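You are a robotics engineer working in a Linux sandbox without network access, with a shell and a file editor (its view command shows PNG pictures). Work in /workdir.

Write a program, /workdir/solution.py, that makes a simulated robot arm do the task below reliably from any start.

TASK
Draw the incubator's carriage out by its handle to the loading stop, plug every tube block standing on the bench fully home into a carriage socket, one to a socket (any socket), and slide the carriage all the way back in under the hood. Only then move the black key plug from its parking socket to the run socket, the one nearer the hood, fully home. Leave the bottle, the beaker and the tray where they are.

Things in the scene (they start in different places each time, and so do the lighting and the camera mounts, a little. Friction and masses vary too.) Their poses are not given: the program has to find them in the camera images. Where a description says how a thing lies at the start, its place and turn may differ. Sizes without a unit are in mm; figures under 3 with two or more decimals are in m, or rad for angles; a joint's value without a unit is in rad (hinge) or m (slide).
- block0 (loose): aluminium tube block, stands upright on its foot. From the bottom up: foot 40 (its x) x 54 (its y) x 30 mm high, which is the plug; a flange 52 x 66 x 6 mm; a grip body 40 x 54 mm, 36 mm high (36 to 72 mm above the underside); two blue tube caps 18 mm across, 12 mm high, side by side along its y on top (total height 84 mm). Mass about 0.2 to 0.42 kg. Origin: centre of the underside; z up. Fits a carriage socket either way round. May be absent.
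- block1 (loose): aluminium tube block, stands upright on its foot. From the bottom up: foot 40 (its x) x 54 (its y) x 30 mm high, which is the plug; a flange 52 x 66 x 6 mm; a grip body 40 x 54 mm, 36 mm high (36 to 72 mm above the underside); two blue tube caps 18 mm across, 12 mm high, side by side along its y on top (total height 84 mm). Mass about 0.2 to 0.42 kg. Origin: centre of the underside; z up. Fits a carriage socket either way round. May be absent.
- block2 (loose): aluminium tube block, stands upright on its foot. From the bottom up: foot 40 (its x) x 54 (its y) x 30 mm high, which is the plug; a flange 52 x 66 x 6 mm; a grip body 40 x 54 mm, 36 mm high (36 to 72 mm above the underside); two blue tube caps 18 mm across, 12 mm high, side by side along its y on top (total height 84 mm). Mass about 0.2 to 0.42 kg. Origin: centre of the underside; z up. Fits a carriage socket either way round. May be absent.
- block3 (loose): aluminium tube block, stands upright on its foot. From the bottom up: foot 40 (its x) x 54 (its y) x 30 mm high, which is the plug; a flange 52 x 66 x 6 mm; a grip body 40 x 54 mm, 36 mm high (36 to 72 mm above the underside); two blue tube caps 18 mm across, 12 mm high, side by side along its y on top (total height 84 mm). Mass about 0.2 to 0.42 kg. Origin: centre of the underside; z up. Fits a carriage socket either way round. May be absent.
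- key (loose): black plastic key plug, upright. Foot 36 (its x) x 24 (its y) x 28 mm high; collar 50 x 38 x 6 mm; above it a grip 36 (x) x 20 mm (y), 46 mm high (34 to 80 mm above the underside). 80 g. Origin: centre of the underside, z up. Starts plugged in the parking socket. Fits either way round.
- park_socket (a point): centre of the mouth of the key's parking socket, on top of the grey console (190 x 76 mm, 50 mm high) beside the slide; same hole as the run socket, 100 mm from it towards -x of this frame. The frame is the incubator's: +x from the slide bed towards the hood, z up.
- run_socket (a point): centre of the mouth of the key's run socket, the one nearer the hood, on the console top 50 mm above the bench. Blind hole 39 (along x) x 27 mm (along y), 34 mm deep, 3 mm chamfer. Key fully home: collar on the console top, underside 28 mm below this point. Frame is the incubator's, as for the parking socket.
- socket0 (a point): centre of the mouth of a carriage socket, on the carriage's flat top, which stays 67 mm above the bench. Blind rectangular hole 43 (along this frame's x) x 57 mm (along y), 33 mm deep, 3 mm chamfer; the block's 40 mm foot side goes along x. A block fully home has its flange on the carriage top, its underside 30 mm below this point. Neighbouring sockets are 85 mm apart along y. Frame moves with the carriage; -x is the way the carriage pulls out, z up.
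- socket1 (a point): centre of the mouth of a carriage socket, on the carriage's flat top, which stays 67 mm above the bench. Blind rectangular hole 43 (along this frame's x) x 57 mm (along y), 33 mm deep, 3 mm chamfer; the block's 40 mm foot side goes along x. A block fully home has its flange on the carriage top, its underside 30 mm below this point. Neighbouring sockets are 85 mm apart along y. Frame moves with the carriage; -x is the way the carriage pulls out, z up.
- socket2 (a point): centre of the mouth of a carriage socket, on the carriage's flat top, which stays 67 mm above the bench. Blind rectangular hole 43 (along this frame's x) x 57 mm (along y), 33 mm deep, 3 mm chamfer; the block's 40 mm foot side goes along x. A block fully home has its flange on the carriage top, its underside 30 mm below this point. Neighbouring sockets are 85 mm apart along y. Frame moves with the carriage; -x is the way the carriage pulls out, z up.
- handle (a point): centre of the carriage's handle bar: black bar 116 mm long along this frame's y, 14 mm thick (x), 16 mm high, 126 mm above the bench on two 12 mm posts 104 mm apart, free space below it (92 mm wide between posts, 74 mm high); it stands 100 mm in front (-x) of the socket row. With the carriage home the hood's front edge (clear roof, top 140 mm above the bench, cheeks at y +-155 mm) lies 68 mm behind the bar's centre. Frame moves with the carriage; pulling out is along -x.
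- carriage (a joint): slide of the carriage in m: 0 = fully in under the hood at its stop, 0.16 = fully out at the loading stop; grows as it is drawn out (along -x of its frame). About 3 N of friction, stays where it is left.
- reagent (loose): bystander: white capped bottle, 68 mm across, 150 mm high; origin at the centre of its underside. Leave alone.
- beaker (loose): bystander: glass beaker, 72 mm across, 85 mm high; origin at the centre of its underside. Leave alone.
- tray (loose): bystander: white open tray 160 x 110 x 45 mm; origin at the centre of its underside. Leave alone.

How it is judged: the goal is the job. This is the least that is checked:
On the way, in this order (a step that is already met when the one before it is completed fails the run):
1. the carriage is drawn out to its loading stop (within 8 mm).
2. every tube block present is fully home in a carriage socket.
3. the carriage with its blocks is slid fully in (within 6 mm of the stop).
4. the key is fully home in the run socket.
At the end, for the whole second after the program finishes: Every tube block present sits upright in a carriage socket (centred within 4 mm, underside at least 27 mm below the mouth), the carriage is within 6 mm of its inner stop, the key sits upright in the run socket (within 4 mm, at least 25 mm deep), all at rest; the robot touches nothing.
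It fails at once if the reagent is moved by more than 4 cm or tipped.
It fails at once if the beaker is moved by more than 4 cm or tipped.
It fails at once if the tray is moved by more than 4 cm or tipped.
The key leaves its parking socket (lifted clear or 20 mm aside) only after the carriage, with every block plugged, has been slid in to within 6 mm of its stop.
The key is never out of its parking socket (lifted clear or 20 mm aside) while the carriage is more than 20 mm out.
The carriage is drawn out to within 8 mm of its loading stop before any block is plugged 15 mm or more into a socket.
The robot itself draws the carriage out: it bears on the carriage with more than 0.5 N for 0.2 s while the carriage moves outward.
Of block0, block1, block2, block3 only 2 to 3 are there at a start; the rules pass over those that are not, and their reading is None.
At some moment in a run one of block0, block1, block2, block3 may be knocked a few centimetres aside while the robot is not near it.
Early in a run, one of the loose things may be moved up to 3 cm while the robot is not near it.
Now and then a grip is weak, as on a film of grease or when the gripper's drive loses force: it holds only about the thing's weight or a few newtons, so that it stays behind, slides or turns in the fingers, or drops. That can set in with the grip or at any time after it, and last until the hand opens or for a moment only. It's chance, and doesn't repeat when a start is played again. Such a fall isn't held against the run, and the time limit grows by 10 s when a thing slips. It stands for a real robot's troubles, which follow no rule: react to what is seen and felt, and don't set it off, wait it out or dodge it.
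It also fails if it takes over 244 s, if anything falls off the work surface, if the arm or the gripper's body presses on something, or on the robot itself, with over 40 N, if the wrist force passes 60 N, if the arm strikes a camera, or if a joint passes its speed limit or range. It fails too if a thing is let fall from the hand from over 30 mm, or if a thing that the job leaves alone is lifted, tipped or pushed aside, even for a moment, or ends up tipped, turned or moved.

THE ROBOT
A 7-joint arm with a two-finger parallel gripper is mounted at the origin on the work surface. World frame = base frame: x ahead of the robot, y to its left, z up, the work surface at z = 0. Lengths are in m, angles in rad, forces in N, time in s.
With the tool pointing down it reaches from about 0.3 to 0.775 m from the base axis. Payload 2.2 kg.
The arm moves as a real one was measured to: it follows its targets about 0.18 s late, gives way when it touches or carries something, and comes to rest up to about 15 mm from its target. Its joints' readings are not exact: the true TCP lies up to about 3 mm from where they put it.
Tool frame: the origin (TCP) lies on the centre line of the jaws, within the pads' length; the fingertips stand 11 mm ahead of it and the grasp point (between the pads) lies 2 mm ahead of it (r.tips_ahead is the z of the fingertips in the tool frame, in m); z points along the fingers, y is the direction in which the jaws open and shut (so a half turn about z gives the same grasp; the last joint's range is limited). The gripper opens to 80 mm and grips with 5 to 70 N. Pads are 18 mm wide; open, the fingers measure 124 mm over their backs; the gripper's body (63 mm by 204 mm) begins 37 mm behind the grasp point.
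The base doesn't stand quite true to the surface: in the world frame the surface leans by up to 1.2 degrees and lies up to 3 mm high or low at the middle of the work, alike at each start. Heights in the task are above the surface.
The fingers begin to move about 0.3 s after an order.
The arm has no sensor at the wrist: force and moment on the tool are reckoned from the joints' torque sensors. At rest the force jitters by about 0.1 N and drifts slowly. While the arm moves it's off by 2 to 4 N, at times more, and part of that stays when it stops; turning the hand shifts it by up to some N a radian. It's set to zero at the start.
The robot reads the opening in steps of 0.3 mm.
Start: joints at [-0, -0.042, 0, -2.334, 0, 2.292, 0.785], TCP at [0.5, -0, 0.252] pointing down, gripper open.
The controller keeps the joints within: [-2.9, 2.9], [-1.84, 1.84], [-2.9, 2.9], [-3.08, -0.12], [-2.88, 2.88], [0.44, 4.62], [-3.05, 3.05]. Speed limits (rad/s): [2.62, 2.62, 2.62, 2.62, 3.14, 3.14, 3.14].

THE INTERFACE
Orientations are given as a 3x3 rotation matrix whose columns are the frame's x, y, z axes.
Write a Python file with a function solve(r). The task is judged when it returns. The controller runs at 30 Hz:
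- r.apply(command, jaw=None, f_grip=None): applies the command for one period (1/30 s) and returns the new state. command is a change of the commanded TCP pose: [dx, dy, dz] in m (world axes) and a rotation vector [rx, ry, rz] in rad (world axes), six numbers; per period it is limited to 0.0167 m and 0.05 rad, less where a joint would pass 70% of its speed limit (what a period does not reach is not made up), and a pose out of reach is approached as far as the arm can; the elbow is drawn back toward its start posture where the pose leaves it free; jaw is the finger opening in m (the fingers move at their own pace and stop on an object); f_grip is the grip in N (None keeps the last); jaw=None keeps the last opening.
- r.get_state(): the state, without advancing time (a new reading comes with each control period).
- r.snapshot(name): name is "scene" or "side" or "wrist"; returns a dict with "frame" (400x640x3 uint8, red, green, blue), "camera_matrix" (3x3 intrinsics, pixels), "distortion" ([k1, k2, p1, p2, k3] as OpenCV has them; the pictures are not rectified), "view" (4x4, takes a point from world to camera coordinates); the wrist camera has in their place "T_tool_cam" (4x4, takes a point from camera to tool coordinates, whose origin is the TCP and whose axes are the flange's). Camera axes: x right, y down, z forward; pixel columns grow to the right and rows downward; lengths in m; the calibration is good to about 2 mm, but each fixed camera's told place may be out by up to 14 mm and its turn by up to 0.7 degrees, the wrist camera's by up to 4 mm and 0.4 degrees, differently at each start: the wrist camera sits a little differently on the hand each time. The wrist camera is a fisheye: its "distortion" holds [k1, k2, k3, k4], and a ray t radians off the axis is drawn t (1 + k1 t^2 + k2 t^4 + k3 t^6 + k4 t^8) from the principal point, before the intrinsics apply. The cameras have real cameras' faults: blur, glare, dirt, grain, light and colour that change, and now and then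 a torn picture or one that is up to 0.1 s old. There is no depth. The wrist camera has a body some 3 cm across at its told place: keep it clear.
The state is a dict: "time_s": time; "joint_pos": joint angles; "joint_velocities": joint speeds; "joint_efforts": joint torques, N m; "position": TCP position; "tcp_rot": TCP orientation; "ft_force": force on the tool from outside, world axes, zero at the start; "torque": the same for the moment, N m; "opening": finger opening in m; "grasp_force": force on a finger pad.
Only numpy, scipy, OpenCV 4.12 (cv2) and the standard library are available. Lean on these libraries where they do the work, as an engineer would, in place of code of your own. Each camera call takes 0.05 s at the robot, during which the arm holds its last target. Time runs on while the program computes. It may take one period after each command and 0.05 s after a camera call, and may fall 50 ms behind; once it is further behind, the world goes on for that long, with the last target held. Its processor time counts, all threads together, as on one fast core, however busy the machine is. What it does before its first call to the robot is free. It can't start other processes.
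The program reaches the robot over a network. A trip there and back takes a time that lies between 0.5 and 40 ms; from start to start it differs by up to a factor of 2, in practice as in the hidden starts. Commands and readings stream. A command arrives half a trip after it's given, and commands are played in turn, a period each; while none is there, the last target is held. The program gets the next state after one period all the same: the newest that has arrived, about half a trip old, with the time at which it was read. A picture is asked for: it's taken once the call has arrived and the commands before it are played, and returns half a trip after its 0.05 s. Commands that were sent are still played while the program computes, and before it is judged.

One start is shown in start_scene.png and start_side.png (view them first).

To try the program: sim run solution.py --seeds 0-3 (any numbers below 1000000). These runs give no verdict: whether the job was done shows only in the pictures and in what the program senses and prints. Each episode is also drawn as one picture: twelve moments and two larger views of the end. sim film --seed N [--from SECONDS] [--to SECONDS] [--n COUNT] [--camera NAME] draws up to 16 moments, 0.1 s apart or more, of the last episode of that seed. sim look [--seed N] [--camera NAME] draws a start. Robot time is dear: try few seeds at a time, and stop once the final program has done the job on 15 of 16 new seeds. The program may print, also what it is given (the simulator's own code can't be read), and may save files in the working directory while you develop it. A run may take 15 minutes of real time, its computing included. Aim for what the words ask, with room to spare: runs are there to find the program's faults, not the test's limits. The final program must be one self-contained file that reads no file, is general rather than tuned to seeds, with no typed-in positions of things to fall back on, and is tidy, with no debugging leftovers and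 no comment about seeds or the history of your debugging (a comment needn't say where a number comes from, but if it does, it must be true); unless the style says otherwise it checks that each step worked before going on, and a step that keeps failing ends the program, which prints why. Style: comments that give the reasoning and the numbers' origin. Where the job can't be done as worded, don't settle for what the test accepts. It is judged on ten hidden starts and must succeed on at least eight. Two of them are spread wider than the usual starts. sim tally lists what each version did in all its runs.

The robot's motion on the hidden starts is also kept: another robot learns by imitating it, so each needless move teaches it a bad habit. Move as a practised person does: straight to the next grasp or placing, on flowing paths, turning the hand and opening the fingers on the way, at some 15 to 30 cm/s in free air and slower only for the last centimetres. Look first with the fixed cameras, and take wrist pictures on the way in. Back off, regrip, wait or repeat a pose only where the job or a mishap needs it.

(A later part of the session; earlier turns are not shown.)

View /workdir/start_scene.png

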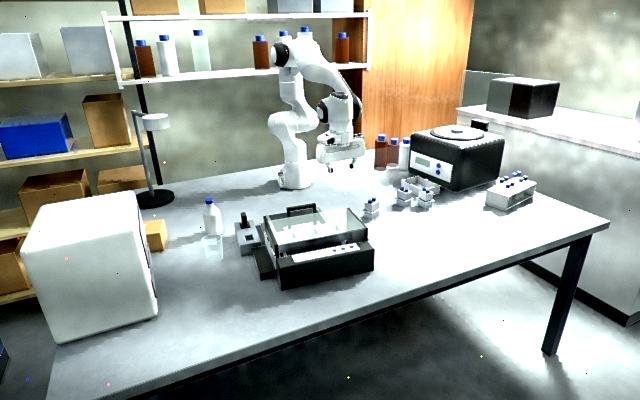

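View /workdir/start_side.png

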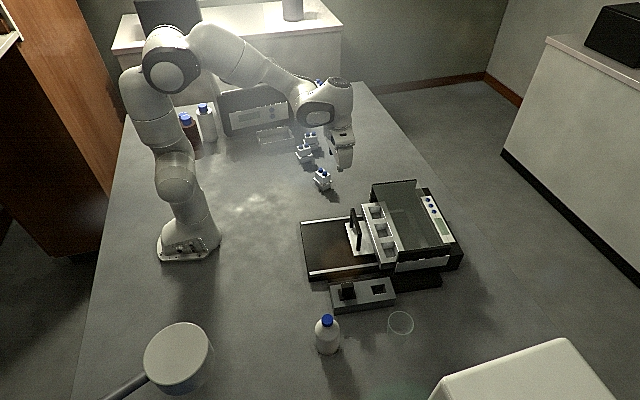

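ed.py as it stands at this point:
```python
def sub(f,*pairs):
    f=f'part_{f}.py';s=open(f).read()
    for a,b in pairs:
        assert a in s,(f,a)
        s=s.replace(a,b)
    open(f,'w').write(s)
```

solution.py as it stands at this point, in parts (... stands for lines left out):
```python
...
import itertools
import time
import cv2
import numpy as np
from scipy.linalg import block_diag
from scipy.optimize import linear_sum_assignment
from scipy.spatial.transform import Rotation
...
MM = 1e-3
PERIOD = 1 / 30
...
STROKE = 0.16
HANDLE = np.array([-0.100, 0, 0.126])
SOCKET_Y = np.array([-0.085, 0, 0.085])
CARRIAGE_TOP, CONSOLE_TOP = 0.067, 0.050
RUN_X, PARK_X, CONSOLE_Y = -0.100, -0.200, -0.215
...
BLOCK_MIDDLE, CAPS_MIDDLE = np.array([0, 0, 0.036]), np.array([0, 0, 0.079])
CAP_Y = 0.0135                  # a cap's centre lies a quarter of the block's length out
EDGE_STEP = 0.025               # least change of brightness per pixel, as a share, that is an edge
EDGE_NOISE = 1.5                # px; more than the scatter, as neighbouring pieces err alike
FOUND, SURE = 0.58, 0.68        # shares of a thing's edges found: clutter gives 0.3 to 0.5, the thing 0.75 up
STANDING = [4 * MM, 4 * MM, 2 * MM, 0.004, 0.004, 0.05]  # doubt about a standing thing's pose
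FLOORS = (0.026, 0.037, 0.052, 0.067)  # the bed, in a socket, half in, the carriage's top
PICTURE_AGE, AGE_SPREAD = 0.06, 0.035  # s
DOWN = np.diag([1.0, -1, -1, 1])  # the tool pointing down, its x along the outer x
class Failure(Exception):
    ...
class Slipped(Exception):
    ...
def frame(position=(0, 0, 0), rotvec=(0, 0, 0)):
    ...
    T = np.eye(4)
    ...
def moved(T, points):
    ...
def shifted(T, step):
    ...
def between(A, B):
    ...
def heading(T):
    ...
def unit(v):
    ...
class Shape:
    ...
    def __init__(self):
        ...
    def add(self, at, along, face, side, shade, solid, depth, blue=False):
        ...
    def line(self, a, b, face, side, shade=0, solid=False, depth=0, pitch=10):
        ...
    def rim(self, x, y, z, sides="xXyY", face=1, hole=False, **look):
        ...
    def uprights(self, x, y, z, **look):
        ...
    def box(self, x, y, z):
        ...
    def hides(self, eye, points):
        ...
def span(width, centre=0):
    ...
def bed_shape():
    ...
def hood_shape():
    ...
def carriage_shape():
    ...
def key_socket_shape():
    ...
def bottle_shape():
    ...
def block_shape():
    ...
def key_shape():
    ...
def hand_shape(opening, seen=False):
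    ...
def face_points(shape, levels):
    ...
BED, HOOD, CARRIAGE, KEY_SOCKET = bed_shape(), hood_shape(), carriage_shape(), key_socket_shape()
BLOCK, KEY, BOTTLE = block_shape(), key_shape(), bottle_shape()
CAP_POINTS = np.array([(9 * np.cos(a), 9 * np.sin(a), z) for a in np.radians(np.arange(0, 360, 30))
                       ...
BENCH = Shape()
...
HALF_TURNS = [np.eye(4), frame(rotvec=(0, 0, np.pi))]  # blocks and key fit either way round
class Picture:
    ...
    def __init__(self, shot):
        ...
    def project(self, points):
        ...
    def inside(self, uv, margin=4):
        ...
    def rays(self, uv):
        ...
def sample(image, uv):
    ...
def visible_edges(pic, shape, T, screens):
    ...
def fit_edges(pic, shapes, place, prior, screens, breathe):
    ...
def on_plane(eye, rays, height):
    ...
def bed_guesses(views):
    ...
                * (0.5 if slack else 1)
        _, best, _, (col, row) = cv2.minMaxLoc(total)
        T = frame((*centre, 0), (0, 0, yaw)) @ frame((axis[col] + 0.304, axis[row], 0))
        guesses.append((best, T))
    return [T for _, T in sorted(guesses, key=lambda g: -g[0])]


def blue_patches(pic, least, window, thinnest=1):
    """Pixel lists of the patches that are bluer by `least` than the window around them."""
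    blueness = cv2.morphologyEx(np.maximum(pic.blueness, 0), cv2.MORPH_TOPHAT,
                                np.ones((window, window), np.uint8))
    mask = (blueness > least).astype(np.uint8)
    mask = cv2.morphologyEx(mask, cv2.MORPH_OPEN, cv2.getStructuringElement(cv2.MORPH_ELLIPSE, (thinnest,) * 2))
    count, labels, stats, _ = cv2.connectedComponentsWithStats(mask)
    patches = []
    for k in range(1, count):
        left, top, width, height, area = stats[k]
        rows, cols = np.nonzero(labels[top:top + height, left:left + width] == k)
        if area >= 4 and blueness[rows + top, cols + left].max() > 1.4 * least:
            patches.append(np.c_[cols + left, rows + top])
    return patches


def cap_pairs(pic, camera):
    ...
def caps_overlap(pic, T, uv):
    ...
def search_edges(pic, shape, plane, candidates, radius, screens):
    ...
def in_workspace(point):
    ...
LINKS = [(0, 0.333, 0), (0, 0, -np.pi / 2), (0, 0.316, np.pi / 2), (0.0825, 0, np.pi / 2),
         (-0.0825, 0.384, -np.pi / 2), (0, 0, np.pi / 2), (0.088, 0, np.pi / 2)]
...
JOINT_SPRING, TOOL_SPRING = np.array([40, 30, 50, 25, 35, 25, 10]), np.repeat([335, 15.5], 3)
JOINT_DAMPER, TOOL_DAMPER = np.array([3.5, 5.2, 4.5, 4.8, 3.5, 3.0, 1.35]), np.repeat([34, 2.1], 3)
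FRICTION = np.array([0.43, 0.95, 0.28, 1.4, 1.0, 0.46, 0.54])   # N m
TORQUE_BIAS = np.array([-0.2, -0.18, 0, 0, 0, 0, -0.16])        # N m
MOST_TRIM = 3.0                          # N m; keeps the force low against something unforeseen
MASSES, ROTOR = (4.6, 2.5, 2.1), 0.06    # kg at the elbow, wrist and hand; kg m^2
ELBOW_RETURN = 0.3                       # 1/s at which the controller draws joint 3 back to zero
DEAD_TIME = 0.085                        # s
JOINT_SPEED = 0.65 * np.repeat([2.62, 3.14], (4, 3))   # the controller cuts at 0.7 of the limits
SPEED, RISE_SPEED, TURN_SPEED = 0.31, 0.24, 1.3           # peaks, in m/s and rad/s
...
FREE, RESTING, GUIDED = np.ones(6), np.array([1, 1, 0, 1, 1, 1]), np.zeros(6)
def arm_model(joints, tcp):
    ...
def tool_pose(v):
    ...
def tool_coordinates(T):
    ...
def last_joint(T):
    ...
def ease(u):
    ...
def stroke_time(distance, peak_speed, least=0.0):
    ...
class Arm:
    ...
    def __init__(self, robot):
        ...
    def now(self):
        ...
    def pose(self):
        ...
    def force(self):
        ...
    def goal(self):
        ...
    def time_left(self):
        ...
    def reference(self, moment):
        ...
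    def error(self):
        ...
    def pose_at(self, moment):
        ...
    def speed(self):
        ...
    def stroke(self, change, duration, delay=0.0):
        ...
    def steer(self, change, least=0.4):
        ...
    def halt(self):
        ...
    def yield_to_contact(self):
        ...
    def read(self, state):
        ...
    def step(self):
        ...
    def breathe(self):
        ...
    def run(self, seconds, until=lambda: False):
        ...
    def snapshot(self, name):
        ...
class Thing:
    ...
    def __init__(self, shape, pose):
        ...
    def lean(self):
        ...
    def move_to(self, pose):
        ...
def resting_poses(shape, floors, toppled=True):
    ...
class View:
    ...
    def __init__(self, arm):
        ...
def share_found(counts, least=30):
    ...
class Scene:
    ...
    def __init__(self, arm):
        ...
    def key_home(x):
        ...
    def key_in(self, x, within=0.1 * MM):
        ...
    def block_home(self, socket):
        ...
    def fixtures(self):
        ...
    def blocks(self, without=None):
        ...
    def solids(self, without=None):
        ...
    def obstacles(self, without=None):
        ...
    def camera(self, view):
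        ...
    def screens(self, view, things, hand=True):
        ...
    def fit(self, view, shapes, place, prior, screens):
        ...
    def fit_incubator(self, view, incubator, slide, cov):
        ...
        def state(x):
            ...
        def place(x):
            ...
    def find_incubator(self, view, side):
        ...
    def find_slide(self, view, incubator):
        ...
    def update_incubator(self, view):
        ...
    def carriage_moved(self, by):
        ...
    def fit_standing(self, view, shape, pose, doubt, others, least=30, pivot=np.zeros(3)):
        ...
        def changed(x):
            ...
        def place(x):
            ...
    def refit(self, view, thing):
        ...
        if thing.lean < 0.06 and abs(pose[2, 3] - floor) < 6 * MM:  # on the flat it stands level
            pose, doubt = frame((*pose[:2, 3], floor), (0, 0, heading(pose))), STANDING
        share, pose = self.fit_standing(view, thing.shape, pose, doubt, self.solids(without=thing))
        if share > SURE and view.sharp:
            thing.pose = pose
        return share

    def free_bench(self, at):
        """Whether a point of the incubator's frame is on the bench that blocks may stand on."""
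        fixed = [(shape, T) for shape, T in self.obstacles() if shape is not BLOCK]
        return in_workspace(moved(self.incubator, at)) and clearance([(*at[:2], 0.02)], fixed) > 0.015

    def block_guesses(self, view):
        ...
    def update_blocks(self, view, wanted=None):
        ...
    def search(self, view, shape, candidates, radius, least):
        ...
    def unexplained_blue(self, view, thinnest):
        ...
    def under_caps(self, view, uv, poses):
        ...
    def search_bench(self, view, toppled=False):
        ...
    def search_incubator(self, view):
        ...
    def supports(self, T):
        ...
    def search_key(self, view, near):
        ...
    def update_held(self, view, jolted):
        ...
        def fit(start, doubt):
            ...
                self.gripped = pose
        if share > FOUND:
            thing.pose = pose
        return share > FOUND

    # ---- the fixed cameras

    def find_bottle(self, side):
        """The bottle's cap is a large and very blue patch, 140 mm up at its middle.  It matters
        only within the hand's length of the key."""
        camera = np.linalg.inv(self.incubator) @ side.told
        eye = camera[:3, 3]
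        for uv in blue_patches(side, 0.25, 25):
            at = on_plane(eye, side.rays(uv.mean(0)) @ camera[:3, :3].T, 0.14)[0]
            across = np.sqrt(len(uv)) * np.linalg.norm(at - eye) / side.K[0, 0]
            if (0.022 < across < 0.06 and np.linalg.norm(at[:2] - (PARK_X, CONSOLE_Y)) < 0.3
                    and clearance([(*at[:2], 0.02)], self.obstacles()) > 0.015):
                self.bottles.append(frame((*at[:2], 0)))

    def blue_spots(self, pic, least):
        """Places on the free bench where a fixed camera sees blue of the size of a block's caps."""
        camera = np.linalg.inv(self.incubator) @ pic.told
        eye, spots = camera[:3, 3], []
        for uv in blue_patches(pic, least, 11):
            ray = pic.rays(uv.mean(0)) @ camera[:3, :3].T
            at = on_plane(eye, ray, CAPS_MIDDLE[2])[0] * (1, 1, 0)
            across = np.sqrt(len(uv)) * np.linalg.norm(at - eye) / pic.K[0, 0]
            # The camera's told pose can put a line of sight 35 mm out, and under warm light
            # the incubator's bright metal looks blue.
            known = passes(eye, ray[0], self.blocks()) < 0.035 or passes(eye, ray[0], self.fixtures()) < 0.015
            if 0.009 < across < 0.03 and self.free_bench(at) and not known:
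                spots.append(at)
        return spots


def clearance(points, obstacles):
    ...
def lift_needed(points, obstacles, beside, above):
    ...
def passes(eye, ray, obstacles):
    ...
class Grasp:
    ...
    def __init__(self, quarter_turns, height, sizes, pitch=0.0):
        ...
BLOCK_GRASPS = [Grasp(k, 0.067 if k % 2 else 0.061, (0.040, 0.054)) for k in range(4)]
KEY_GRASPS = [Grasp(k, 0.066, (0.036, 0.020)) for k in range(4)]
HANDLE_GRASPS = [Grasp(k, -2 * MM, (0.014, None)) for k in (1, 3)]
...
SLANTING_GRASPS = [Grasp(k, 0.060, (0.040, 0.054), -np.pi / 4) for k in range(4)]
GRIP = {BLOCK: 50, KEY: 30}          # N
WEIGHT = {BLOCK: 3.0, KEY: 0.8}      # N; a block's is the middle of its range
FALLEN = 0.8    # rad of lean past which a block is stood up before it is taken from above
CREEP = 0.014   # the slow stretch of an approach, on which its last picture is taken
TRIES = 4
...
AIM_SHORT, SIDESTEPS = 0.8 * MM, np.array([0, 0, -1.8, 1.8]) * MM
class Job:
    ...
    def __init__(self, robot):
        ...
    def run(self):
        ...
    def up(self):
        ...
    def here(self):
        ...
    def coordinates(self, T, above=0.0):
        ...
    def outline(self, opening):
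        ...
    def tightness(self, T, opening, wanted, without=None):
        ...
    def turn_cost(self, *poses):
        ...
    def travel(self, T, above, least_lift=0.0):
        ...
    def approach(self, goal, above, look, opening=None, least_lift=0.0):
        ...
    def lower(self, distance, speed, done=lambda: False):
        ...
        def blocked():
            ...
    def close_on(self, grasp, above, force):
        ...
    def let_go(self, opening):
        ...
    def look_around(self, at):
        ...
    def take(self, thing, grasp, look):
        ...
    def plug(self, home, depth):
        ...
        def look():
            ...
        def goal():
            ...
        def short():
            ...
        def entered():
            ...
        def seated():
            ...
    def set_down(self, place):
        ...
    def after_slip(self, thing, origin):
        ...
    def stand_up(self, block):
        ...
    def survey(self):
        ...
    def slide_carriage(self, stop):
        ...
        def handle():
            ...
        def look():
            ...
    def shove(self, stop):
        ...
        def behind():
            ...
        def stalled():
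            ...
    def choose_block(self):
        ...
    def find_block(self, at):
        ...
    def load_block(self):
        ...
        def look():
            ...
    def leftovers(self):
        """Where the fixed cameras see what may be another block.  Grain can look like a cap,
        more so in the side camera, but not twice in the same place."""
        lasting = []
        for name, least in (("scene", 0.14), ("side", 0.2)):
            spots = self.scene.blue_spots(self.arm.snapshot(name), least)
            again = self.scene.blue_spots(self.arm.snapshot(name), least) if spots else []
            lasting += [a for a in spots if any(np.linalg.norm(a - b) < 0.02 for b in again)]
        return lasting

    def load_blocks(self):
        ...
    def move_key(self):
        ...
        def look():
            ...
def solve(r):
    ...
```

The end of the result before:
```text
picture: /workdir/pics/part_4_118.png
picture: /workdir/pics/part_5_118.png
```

```bash
cd /workdir; cat sp.py; cat off.py; grep -n "def free_bench" -A12 solution.py; grep -n "def blue_patches" -A28 solution.py; ls data looks | head -100; sed -n 1,40p part_head.py
```

View /workdir/pics/part_4_118.png

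```text
import pickle,glob,sys
from solution import *
class Fake:
    def __init__(s,sn): s.sn={a['name']:a for a in sn}
    def get_state(s): return s.sn['wrist']['st']
    def snapshot(s,n): return s.sn[n]
    def apply(s,*a,**k): return s.get_state()
tot=0;hit={'scene':0,'side':0,'any':0};false=[];cnt=[];bot=0
for s in range(24):
    j=Job(Fake(pickle.load(open(f'data/start_{s}.pkl','rb'))));j.survey();c=j.scene;B=c.loose;c.loose=[];cnt.append(len(B))
    sp={n:c.blue_spots(j.arm.snapshot(n),l) for n,l in (('scene',.14),('side',.2))}
    c.loose=B;c.find_bottle(j.arm.snapshot('side'));bot+=len(c.bottles)
    for b in B:
        tot+=1;h={n:any(np.linalg.norm(a[:2]-b.pose[:2,3])<.09 for a in sp[n]) for n in sp}
        for n in h: hit[n]+=h[n]
        hit['any']+=any(h.values())
    false+=[(s,n) for n in sp for a in sp[n] if min(np.linalg.norm(a[:2]-b.pose[:2,3]) for b in B)>.09]
print(cnt,tot,hit,false,'bottles',bot)
for f in sorted(glob.glob('data/run_*.pkl')):
    S=pickle.load(open(f,'rb'))[1];j=Job(Fake([S[0],S[1]]));j.survey();c=j.scene;c.loose=[];c.slide=.16;c.plugged={0,2}
    r=[(d['name'],len(c.blue_spots(Picture(d),.14 if d['name']=='scene' else .2))) for d in S[2:] if d['name']!='wrist'][:-1]
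    if any(n for _,n in r): print(f,r)
import pickle,numpy as np,sys,time,types
import dev as s
L,S,F,T=pickle.load(open(f'data/run_{sys.argv[1]}.pkl','rb'))
for i in map(int,sys.argv[2].split(',')):
    d=S[i];st=d['st2'];P=np.eye(4);P[:3,:3]=st['tcp_rot'];P[:3,3]=st['position']
    arm=types.SimpleNamespace(pose=P,breathe=lambda:0,state=st,snapshot=lambda n:s.Picture(d),pose_at=lambda t:(P,np.zeros(6)))
    c=s.Scene(arm);c.incubator,c.slide,c.mount,c.cov,lo,c.plugged,c.key.pose=d['scene'];c.loose=[s.Thing(s.BLOCK,p) for p in lo]
    v=s.View(arm);c.update_incubator(v);n=len(c.loose);t=time.time();s.TXT.clear()
    if len(sys.argv)>3: print(c.search_key(v,np.array(eval(sys.argv[3]))),c.key.pose[:3,3]*1e3,c.key.pose[:3,2]*100)
    else: c.search_bench(v,True);c.search_incubator(v)
    print(i,'%.1fs'%(time.time()-t),[x for x in s.TXT if "fallen" in x or ("stand" in x and float(x.split("dx")[0].split()[-1])>.6)],[(b.pose[:3,3]*1e3,b.pose[:3,2]*100) for b in c.loose[n:]])
1028:    def free_bench(self, at):
1029-        """Whether a point of the incubator's frame is on the bench that blocks may stand on."""
1030-        fixed = [(shape, T) for shape, T in self.obstacles() if shape is not BLOCK]
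1031-        return in_workspace(moved(self.incubator, at)) and clearance([(*at[:2], 0.02)], fixed) > 0.015
1032-
1033-    def block_guesses(self, view):
1034-        camera = np.linalg.inv(self.incubator) @ self.camera(view)
1035-        return [T for T in cap_pairs(view.pic, camera) if self.free_bench(T[:3, 3])]
1036-
1037-    def update_blocks(self, view, wanted=None):
1038-        """Find the blocks on the bench anew, since any may have been knocked.  Only the wanted
1039-        one and those that are new or have moved are fitted.  Returns the blocks seen."""
1040-        seen = [wanted] if wanted and view.sharp and self.refit(view, wanted) > SURE else []
473:def blue_patches(pic, least, window, thinnest=1):
474-    """Pixel lists of the patches that are bluer by `least` than the window around them."""
475-    blueness = cv2.morphologyEx(np.maximum(pic.blueness, 0), cv2.MORPH_TOPHAT,
476-                                np.ones((window, window), np.uint8))
477-    mask = (blueness > least).astype(np.uint8)
478-    mask = cv2.morphologyEx(mask, cv2.MORPH_OPEN, cv2.getStructuringElement(cv2.MORPH_ELLIPSE, (thinnest,) * 2))
479-    count, labels, stats, _ = cv2.connectedComponentsWithStats(mask)
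480-    patches = []
481-    for k in range(1, count):
482-        left, top, width, height, area = stats[k]
483-        rows, cols = np.nonzero(labels[top:top + height, left:left + width] == k)
484-        if area >= 4 and blueness[rows + top, cols + left].max() > 1.4 * least:
485-            patches.append(np.c_[cols + left, rows + top])
486-    return patches
487-
488-
489-def cap_pairs(pic, camera):
490-    """Rough poses of upright blocks in a wrist picture, from their pairs of blue caps.
491-    The camera's pose is given over a bench at z = 0."""
492-    groups = []
493-    for uv in blue_patches(pic, 0.09, 61, thinnest=5):  # thinner ones are colour fringes
494-        uv = uv[np.linspace(0, len(uv) - 1, 80).astype(int)]
495-        at = on_plane(camera[:3, 3], pic.rays(uv) @ camera[:3, :3].T, 0.081)[:, :2]
496-        # The two caps of a block are 27 mm apart; caps of different blocks 50 mm or more.
497-        mates = [g for g in groups if np.linalg.norm(g[0].mean(0) - at.mean(0)) < 0.038]
498-        if mates:
499-            mates[0].append(at)
500-        else:
501-            groups.append([at])
data:
keys.pkl
p1_102731204.pkl
run_10.pkl
run_102.pkl
run_109.pkl
run_11.pkl
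run_110.pkl
run_12.pkl
run_13.pkl
run_14.pkl
run_15.pkl
run_16.pkl
run_17.pkl
run_18.pkl
run_19.pkl
run_2.pkl
run_20.pkl
run_21.pkl
run_22.pkl
run_23.pkl
run_24.pkl
run_25.pkl
run_3.pkl
run_4.pkl
run_5.pkl
run_6.pkl
run_7.pkl
run_8.pkl
run_9.pkl
start_0.pkl
start_1.pkl
start_10.pkl
start_11.pkl
start_12.pkl
start_13.pkl
start_14.pkl
start_15.pkl
start_16.pkl
start_17.pkl
start_18.pkl
start_19.pkl
start_2.pkl
start_20.pkl
start_21.pkl
start_22.pkl
start_23.pkl
start_3.pkl
start_4.pkl
start_5.pkl
start_6.pkl
start_7.pkl
start_8.pkl
start_9.pkl

looks:
scene_0.png
scene_1.png
scene_10.png
scene_11.png
scene_12.png
scene_13.png
scene_14.png
scene_15.png
scene_16.png
scene_17.png
scene_18.png
scene_19.png
scene_2.png
scene_20.png
scene_21.png
scene_22.png
scene_23.png
scene_3.png
scene_4.png
scene_5.png
scene_6.png
scene_7.png
scene_8.png
scene_9.png
side_0.png
side_1.png
side_10.png
side_11.png
side_12.png
side_13.png
side_14.png
side_15.png
side_16.png
side_17.png
side_18.png
side_19.png
side_2.png
side_20.png
side_21.png
side_22.png
side_23.png
side_3.png
side_4.png
side_5.png
"""Load the incubator: draw the carriage out, plug the tube blocks in, shut it, move the key.

Seeing.  The incubator, the blocks and the key are found by fitting their edges to wrist
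pictures.  One Kalman filter holds the incubator's pose, the carriage's slide and the error in
the wrist camera's mount.  A held thing and its socket are measured in the same picture, so the
errors of the mount and of the joint readings drop out where it matters.  The fixed cameras
help to find the incubator, tell where the bottle is, and point to blocks the wrist has missed.

Moving.  A motion is a sum of overlapping smooth strokes (up, across, down), and what a picture
on the way corrects is one more stroke, so the hand need not stop to look.
"""
import itertools
import time

import cv2
import numpy as np
from scipy.linalg import block_diag
from scipy.optimize import linear_sum_assignment
from scipy.spatial.transform import Rotation

cv2.setNumThreads(1)  # the time of all threads is counted, so more of them gain nothing
DBG = {}  #DEV

MM = 1e-3
PERIOD = 1 / 30

# Places in the incubator's frame (see the shapes below).
STROKE = 0.16
HANDLE = np.array([-0.100, 0, 0.126])
SOCKET_Y = np.array([-0.085, 0, 0.085])
CARRIAGE_TOP, CONSOLE_TOP = 0.067, 0.050
RUN_X, PARK_X, CONSOLE_Y = -0.100, -0.200, -0.215

# Places in a block's frame.
BLOCK_MIDDLE, CAPS_MIDDLE = np.array([0, 0, 0.036]), np.array([0, 0, 0.079])
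CAP_Y = 0.0135                  # a cap's centre lies a quarter of the block's length out

EDGE_STEP = 0.025               # least change of brightness per pixel, as a share, that is an edge
EDGE_NOISE = 1.5                # px; more than the scatter, as neighbouring pieces err alike
FOUND, SURE = 0.58, 0.68        # shares of a thing's edges found: clutter gives 0.3 to 0.5, the thing 0.75 up
```

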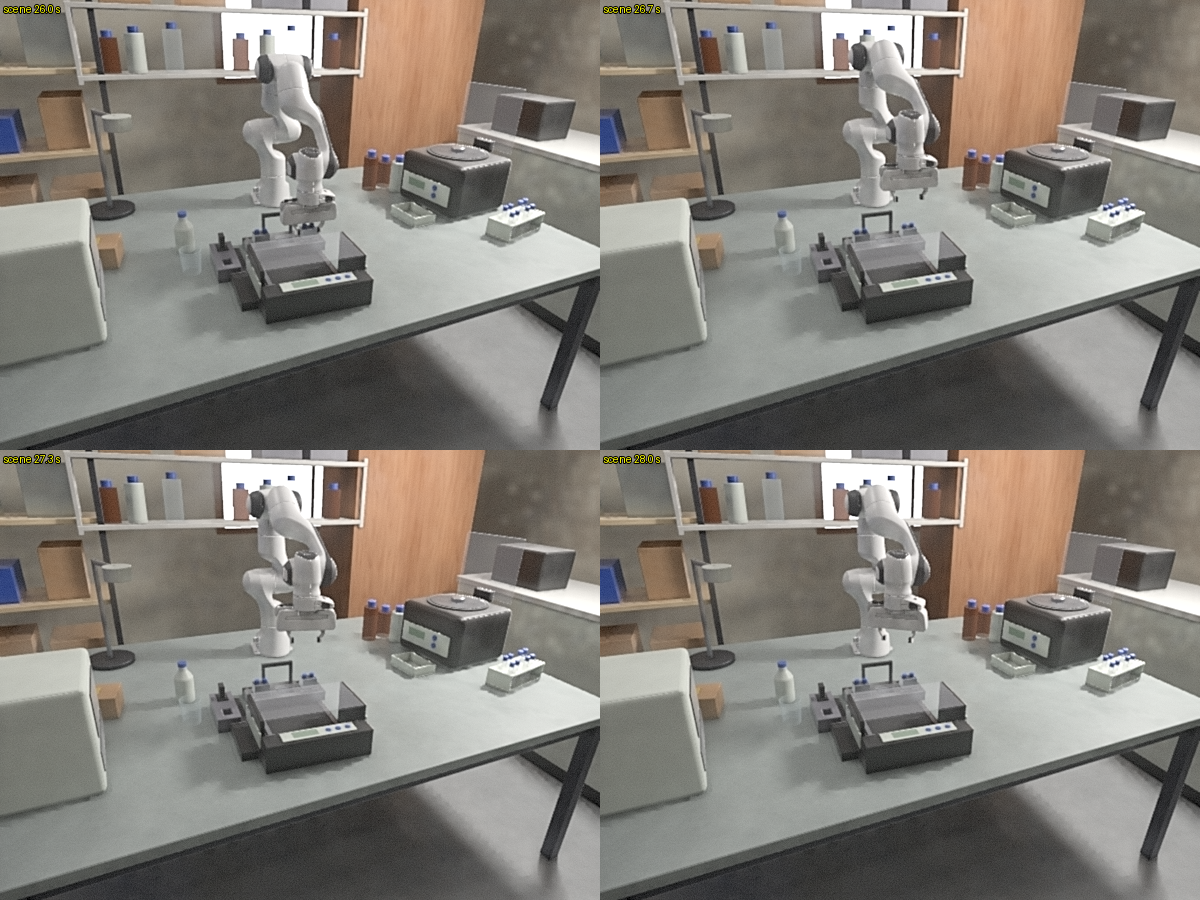

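```bash
cd /workdir; export OPENBLAS_NUM_THREADS=1; grep -n "bottles\|BOTTLE" solution.py; grep -n "def in_workspace" -A6 solution.py; cat > bt.py <<'E'
import pickle,glob
from solution import *
class Fake:
    def __init__(s,sn): s.sn={a['name']:a for a in sn}
    def get_state(s): return s.sn['wrist']['st']
    def snapshot(s,n): return s.sn[n]
    def apply(s,*a,**k): return s.get_state()
for s in range(24):
    j=Job(Fake(pickle.load(open(f'data/start_{s}.pkl','rb'))));j.survey();c=j.scene
    side=j.arm.snapshot('side');camera=np.linalg.inv(c.incubator)@side.told;eye=camera[:3,3];B=[]
    for uv in blue_patches(side,.25,25):
        at=on_plane(eye,side.rays(uv.mean(0))@camera[:3,:3].T,.14)[0];ac=np.sqrt(len(uv))*np.linalg.norm(at-eye)/side.K[0,0]
        if .018<ac<.06: B.append((at,ac))
    out=[f'w{np.round(moved(c.incubator,a)[:2]*1e3)} d{np.linalg.norm(a[:2]-(PARK_X,CONSOLE_Y))*1e3:.0f} ac{ac*1e3:.0f}' for a,ac in B]
    pic=j.arm.snapshot('scene');camera=np.linalg.inv(c.incubator)@pic.told;eye=camera[:3,3]
    for uv in blue_patches(pic,.14,11):
        ray=pic.rays(uv.mean(0))@camera[:3,:3].T;at=on_plane(eye,ray,.079)[0]*(1,1,0);ac=np.sqrt(len(uv))*np.linalg.norm(at-eye)/pic.K[0,0]
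        for a,_ in B:
            p=passes(eye,ray[0],[(BOTTLE,frame((*a[:2],0)))])
            if p<.05: out.append(f'| scene ac{ac*1e3:.0f} pass{p*1e3:.0f} free{c.free_bench(at)}')
    print(s,*out)
E
python3 bt.py
```

```text
267:BLOCK, KEY, BOTTLE = block_shape(), key_shape(), bottle_shape()
861:        self.bottles = []
887:        return [*self.solids(without), (HOOD, np.eye(4)), *((BOTTLE, T) for T in self.bottles)]
1195:                self.bottles.append(frame((*at[:2], 0)))
560:def in_workspace(point):
561-    """The free bench within the arm's reach; lab gear with blue parts stands beyond it."""
562-    return 0.24 < np.hypot(point[0], point[1]) < 0.80 and point[0] > 0.1 and abs(point[1]) < 0.53
563-
564-
565-# ---------------------------------------------------------------- the arm
566-
0 w[ 58. 689.] d1161 ac30 w[367. 579.] d980 ac19 w[-22. 608.] d1119 ac37 w[ 306. -476.] d187 ac28 | scene ac19 pass15 freeFalse | scene ac21 pass0 freeFalse | scene ac38 pass6 freeTrue
1 w[ 72. 680.] d1045 ac44 w[375. 557.] d822 ac19 w[ -8. 606.] d1024 ac59 w[474. 266.] d516 ac22 w[384. 138.] d421 ac25 w[ 344. -501.] d338 ac30 | scene ac47 pass-5 freeFalse | scene ac44 pass27 freeFalse | scene ac44 pass47 freeFalse | scene ac36 pass-4 freeFalse | scene ac33 pass24 freeTrue | scene ac33 pass37 freeTrue | scene ac37 pass26 freeTrue | scene ac37 pass46 freeTrue | scene ac39 pass-11 freeTrue
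2 w[ 72. 729.] d1082 ac39 w[386. 614.] d893 ac19 w[ -9. 648.] d1042 ac51 w[ 365. -510.] d263 ac30 | scene ac37 pass33 freeFalse | scene ac29 pass-9 freeTrue
3 w[ 77. 676.] d1048 ac36 w[ -2. 600.] d1020 ac46 w[ 389. -532.] d297 ac27 | scene ac37 pass-10 freeFalse | scene ac47 pass6 freeFalse | scene ac47 pass43 freeFalse | scene ac30 pass-13 freeTrue
4 w[ 51. 720.] d1143 ac39 w[-31. 642.] d1108 ac48 w[ 346. -499.] d235 ac26 | scene ac39 pass43 freeFalse | scene ac35 pass0 freeTrue
5 w[ 54. 743.] d1018 ac45 w[371. 620.] d799 ac19 w[-29. 660.] d986 ac56 w[363. 558.] d740 ac19 w[ 363. -446.] d316 ac29 | scene ac45 pass12 freeFalse | scene ac49 pass20 freeFalse | scene ac37 pass-10 freeFalse | scene ac37 pass5 freeFalse | scene ac36 pass22 freeTrue | scene ac38 pass-9 freeTrue
6 w[ 76. 713.] d1041 ac35 w[386. 600.] d869 ac20 w[ -3. 633.] d997 ac45 w[456. 322.] d591 ac24 w[375. 199.] d469 ac21 w[ 342. -447.] d198 ac29 | scene ac21 pass3 freeFalse | scene ac26 pass40 freeFalse | scene ac26 pass15 freeFalse | scene ac30 pass-6 freeTrue
7 w[ 52. 699.] d1037 ac34 w[-26. 611.] d997 ac38 w[ 405. -462.] d241 ac29 | scene ac42 pass47 freeFalse | scene ac36 pass-5 freeTrue
8 w[ 66. 670.] d1008 ac28 w[-10. 584.] d966 ac34 w[ 359. -515.] d297 ac29 | scene ac33 pass11 freeFalse | scene ac28 pass36 freeFalse | scene ac28 pass3 freeFalse | scene ac40 pass-10 freeFalse | scene ac34 pass-10 freeTrue
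9 w[ 46. 728.] d1184 ac44 w[359. 601.] d963 ac19 w[-36. 648.] d1151 ac55 w[ 347. -493.] d253 ac29 | scene ac36 pass1 freeFalse | scene ac43 pass47 freeFalse | scene ac43 pass49 freeFalse | scene ac19 pass-9 freeFalse | scene ac15 pass-18 freeFalse | scene ac28 pass17 freeTrue | scene ac33 pass-15 freeTrue
10 w[ 54. 738.] d1164 ac36 w[-28. 663.] d1134 ac47 w[ 375. -442.] d196 ac28 | scene ac37 pass-5 freeFalse | scene ac47 pass15 freeFalse | scene ac47 pass37 freeFalse | scene ac35 pass-15 freeTrue
11 w[ 56. 725.] d1181 ac38 w[374. 620.] d1012 ac18 w[-25. 642.] d1134 ac43 w[ 335. -465.] d133 ac29 | scene ac43 pass9 freeFalse | scene ac53 pass50 freeFalse | scene ac53 pass26 freeFalse | scene ac37 pass-10 freeFalse | scene ac36 pass-5 freeTrue
12 w[640. 802.] d1132 ac23 w[ 42. 713.] d1101 ac42 w[354. 592.] d909 ac20 w[346. 536.] d854 ac19 w[-37. 631.] d1059 ac58 w[318. 317.] d642 ac23 w[ 253. -361.] d197 ac29 | scene ac42 pass20 freeFalse | scene ac37 pass-10 freeFalse | scene ac43 pass-5 freeFalse | scene ac43 pass39 freeFalse | scene ac23 pass-5 freeFalse | scene ac23 pass35 freeFalse | scene ac21 pass-7 freeFalse | scene ac21 pass35 freeFalse | scene ac25 pass36 freeTrue | scene ac55 pass-1 freeFalse | scene ac32 pass-11 freeTrue | scene ac39 pass-19 freeFalse | scene ac29 pass-24 freeFalse
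13 w[ 55. 734.] d1099 ac45 w[367. 601.] d888 ac21 w[-28. 653.] d1062 ac59 w[360. 542.] d830 ac19 w[ 307. -414.] d219 ac29 | scene ac43 pass-8 freeFalse | scene ac53 pass22 freeFalse | scene ac53 pass25 freeFalse | scene ac34 pass-15 freeFalse | scene ac34 pass19 freeFalse | scene ac33 pass-10 freeTrue
14 w[ 57. 683.] d1126 ac43 w[-24. 607.] d1100 ac54 w[ 404. -472.] d221 ac27 | scene ac43 pass36 freeFalse | scene ac37 pass-11 freeTrue
15 w[657. 782.] d1127 ac22 w[ 66. 692.] d1106 ac45 w[371. 574.] d912 ac21 w[-14. 617.] d1070 ac58 w[365. 517.] d857 ac20 w[ 358. -476.] d191 ac30 | scene ac51 pass50 freeFalse | scene ac49 pass-5 freeFalse | scene ac53 pass4 freeFalse | scene ac40 pass0 freeFalse | scene ac40 pass40 freeFalse | scene ac61 pass15 freeFalse | scene ac40 pass-10 freeFalse | scene ac34 pass-21 freeFalse | scene ac42 pass-13 freeTrue
16 w[ 64. 701.] d1133 ac43 w[375. 579.] d936 ac21 w[-17. 619.] d1093 ac56 w[369. 519.] d877 ac19 w[540. 332.] d684 ac18 w[ 304. -493.] d233 ac29 | scene ac39 pass0 freeFalse | scene ac40 pass17 freeFalse | scene ac36 pass-3 freeFalse | scene ac36 pass41 freeFalse | scene ac30 pass47 freeTrue | scene ac30 pass-0 freeTrue | scene ac30 pass-7 freeTrue | scene ac30 pass16 freeTrue | scene ac30 pass28 freeTrue | scene ac30 pass50 freeTrue | scene ac36 pass-5 freeTrue | scene ac32 pass-17 freeTrue
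17 w[ 53. 698.] d1102 ac36 w[-23. 600.] d1050 ac36 w[ 358. -472.] d235 ac29 | scene ac33 pass-1 freeFalse | scene ac44 pass12 freeFalse | scene ac37 pass-10 freeTrue
18 w[ 59. 749.] d1115 ac44 w[-25. 668.] d1080 ac55 w[ 347. -425.] d218 ac28 | scene ac44 pass48 freeFalse | scene ac37 pass-13 freeFalse | scene ac44 pass20 freeFalse | scene ac44 pass29 freeFalse | scene ac37 pass-9 freeTrue
19 w[ 63. 711.] d1118 ac37 w[374. 590.] d919 ac20 w[-18. 632.] d1081 ac49 w[ 399. -433.] d143 ac29 | scene ac33 pass45 freeFalse | scene ac22 pass-10 freeFalse | scene ac20 pass-15 freeFalse | scene ac22 pass36 freeTrue | scene ac34 pass-0 freeTrue
20 w[ 63. 674.] d1028 ac38 w[-16. 597.] d997 ac50 w[ 327. -430.] d243 ac28 | scene ac39 pass37 freeFalse | scene ac32 pass41 freeFalse | scene ac32 pass3 freeFalse | scene ac42 pass0 freeFalse | scene ac39 pass-11 freeTrue
21 w[ 59. 692.] d1153 ac38 w[-21. 615.] d1115 ac48 w[ 240. -429.] d245 ac26 | scene ac36 pass19 freeFalse | scene ac34 pass-10 freeFalse
22 w[ 55. 744.] d1161 ac43 w[370. 618.] d950 ac22 w[363. 559.] d892 ac19 w[-25. 653.] d1116 ac43 w[433. 228.] d554 ac23 w[ 348. -475.] d233 ac31 | scene ac38 pass14 freeFalse | scene ac47 pass50 freeFalse | scene ac47 pass43 freeFalse | scene ac39 pass-10 freeFalse | scene ac39 pass8 freeFalse | scene ac23 pass29 freeTrue | scene ac23 pass30 freeTrue | scene ac36 pass-7 freeTrue
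23 w[636. 794.] d1190 ac23 w[ 41. 682.] d1150 ac32 w[351. 577.] d969 ac20 w[-36. 594.] d1102 ac40 w[515. 288.] d674 ac19 w[ 326. -491.] d179 ac29 | scene ac43 pass43 freeFalse | scene ac43 pass18 freeFalse | scene ac48 pass15 freeFalse | scene ac29 pass3 freeFalse | scene ac62 pass16 freeFalse | scene ac40 pass-13 freeFalse | scene ac37 pass-1 freeTrue | scene ac23 pass-15 freeFalse | scene ac27 pass34 freeTrue | scene ac14 pass-6 freeTrue | scene ac17 pass-26 freeTrue
```

```bash
cd /workdir; export OPENBLAS_NUM_THREADS=1; python3 - <<'E'
from ed import sub
sub('scene',
('''        """The bottle's cap is a large and very blue patch, 140 mm up at its middle.  It matters
        only within the hand's length of the key."""
        camera = np.linalg.inv(self.incubator) @ side.told
        eye = camera[:3, 3]
''','''        """The bottle's cap is a large and very blue patch, 140 mm up at its middle.  It is
        sought only around the console: further off, a block's two caps could pass for it."""
        camera = np.linalg.inv(self.incubator) @ side.told
        eye, self.bottles = camera[:3, 3], []
'''),
("(PARK_X, CONSOLE_Y)) < 0.3\n","(PARK_X, CONSOLE_Y)) < 0.36\n"),
('''        eye, spots = camera[:3, 3], []
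        for uv in blue_patches(pic, least, 11):''','''        eye, spots = camera[:3, 3], []
        capped = [*self.blocks(), *((BOTTLE, T) for T in self.bottles)]
        for uv in blue_patches(pic, least, 11):'''),
("passes(eye, ray[0], self.blocks()) < 0.035","passes(eye, ray[0], capped) < 0.035"))
sub('job',
('''        lasting = []
''','''        self.scene.find_bottle(self.arm.snapshot("side"))  # its cap is blue too
        lasting = []
'''))
E
python3 build.py; python3 sp.py; grep -n "def find_bottle" -A30 solution.py; sim run solution.py --seeds 118 | sed 's/ (forces smoothed.*limit)//' | grep -v -e drawn -e printed
```

```text
[3, 3, 2, 2, 2, 2, 2, 2, 3, 3, 3, 2, 3, 3, 2, 2, 3, 2, 2, 2, 2, 3, 2, 3] 58 {'scene': 30, 'side': 27, 'any': 44} [(2, 'scene')] bottles 24
1185:    def find_bottle(self, side):
1186-        """The bottle's cap is a large and very blue patch, 140 mm up at its middle.  It is
1187-        sought only around the console: further off, a block's two caps could pass for it."""
1188-        camera = np.linalg.inv(self.incubator) @ side.told
1189-        eye, self.bottles = camera[:3, 3], []
1190-        for uv in blue_patches(side, 0.25, 25):
1191-            at = on_plane(eye, side.rays(uv.mean(0)) @ camera[:3, :3].T, 0.14)[0]
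1192-            across = np.sqrt(len(uv)) * np.linalg.norm(at - eye) / side.K[0, 0]
1193-            if (0.022 < across < 0.06 and np.linalg.norm(at[:2] - (PARK_X, CONSOLE_Y)) < 0.36
1194-                    and clearance([(*at[:2], 0.02)], self.obstacles()) > 0.015):
1195-                self.bottles.append(frame((*at[:2], 0)))
1196-
1197-    def blue_spots(self, pic, least):
1198-        """Places on the free bench where a fixed camera sees blue of the size of a block's caps."""
1199-        camera = np.linalg.inv(self.incubator) @ pic.told
1200-        eye, spots = camera[:3, 3], []
1201-        capped = [*self.blocks(), *((BOTTLE, T) for T in self.bottles)]
1202-        for uv in blue_patches(pic, least, 11):
1203-            ray = pic.rays(uv.mean(0)) @ camera[:3, :3].T
1204-            at = on_plane(eye, ray, CAPS_MIDDLE[2])[0] * (1, 1, 0)
1205-            across = np.sqrt(len(uv)) * np.linalg.norm(at - eye) / pic.K[0, 0]
1206-            # The camera's told pose can put a line of sight 35 mm out, and under warm light
1207-            # the incubator's bright metal looks blue.
1208-            known = passes(eye, ray[0], capped) < 0.035 or passes(eye, ray[0], self.fixtures()) < 0.015
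1209-            if 0.009 < across < 0.03 and self.free_bench(at) and not known:
1210-                spots.append(at)
1211-        return spots
1212-
1213-
1214-def clearance(points, obstacles):
1215-    """Least distance from points to the boxes of (shape, pose) pairs."""
seed 118: ran (40.38 s, 0.57 s of it while the program computed)
  peaks: {'wrist_N': 10.54, 'joint_speed': 0.47}
    the carriage is out
    a block is plugged into socket 0
    a block is plugged into socket 2
    the carriage is in
    done: blocks plugged, carriage in, key in the run socket
1 run
```

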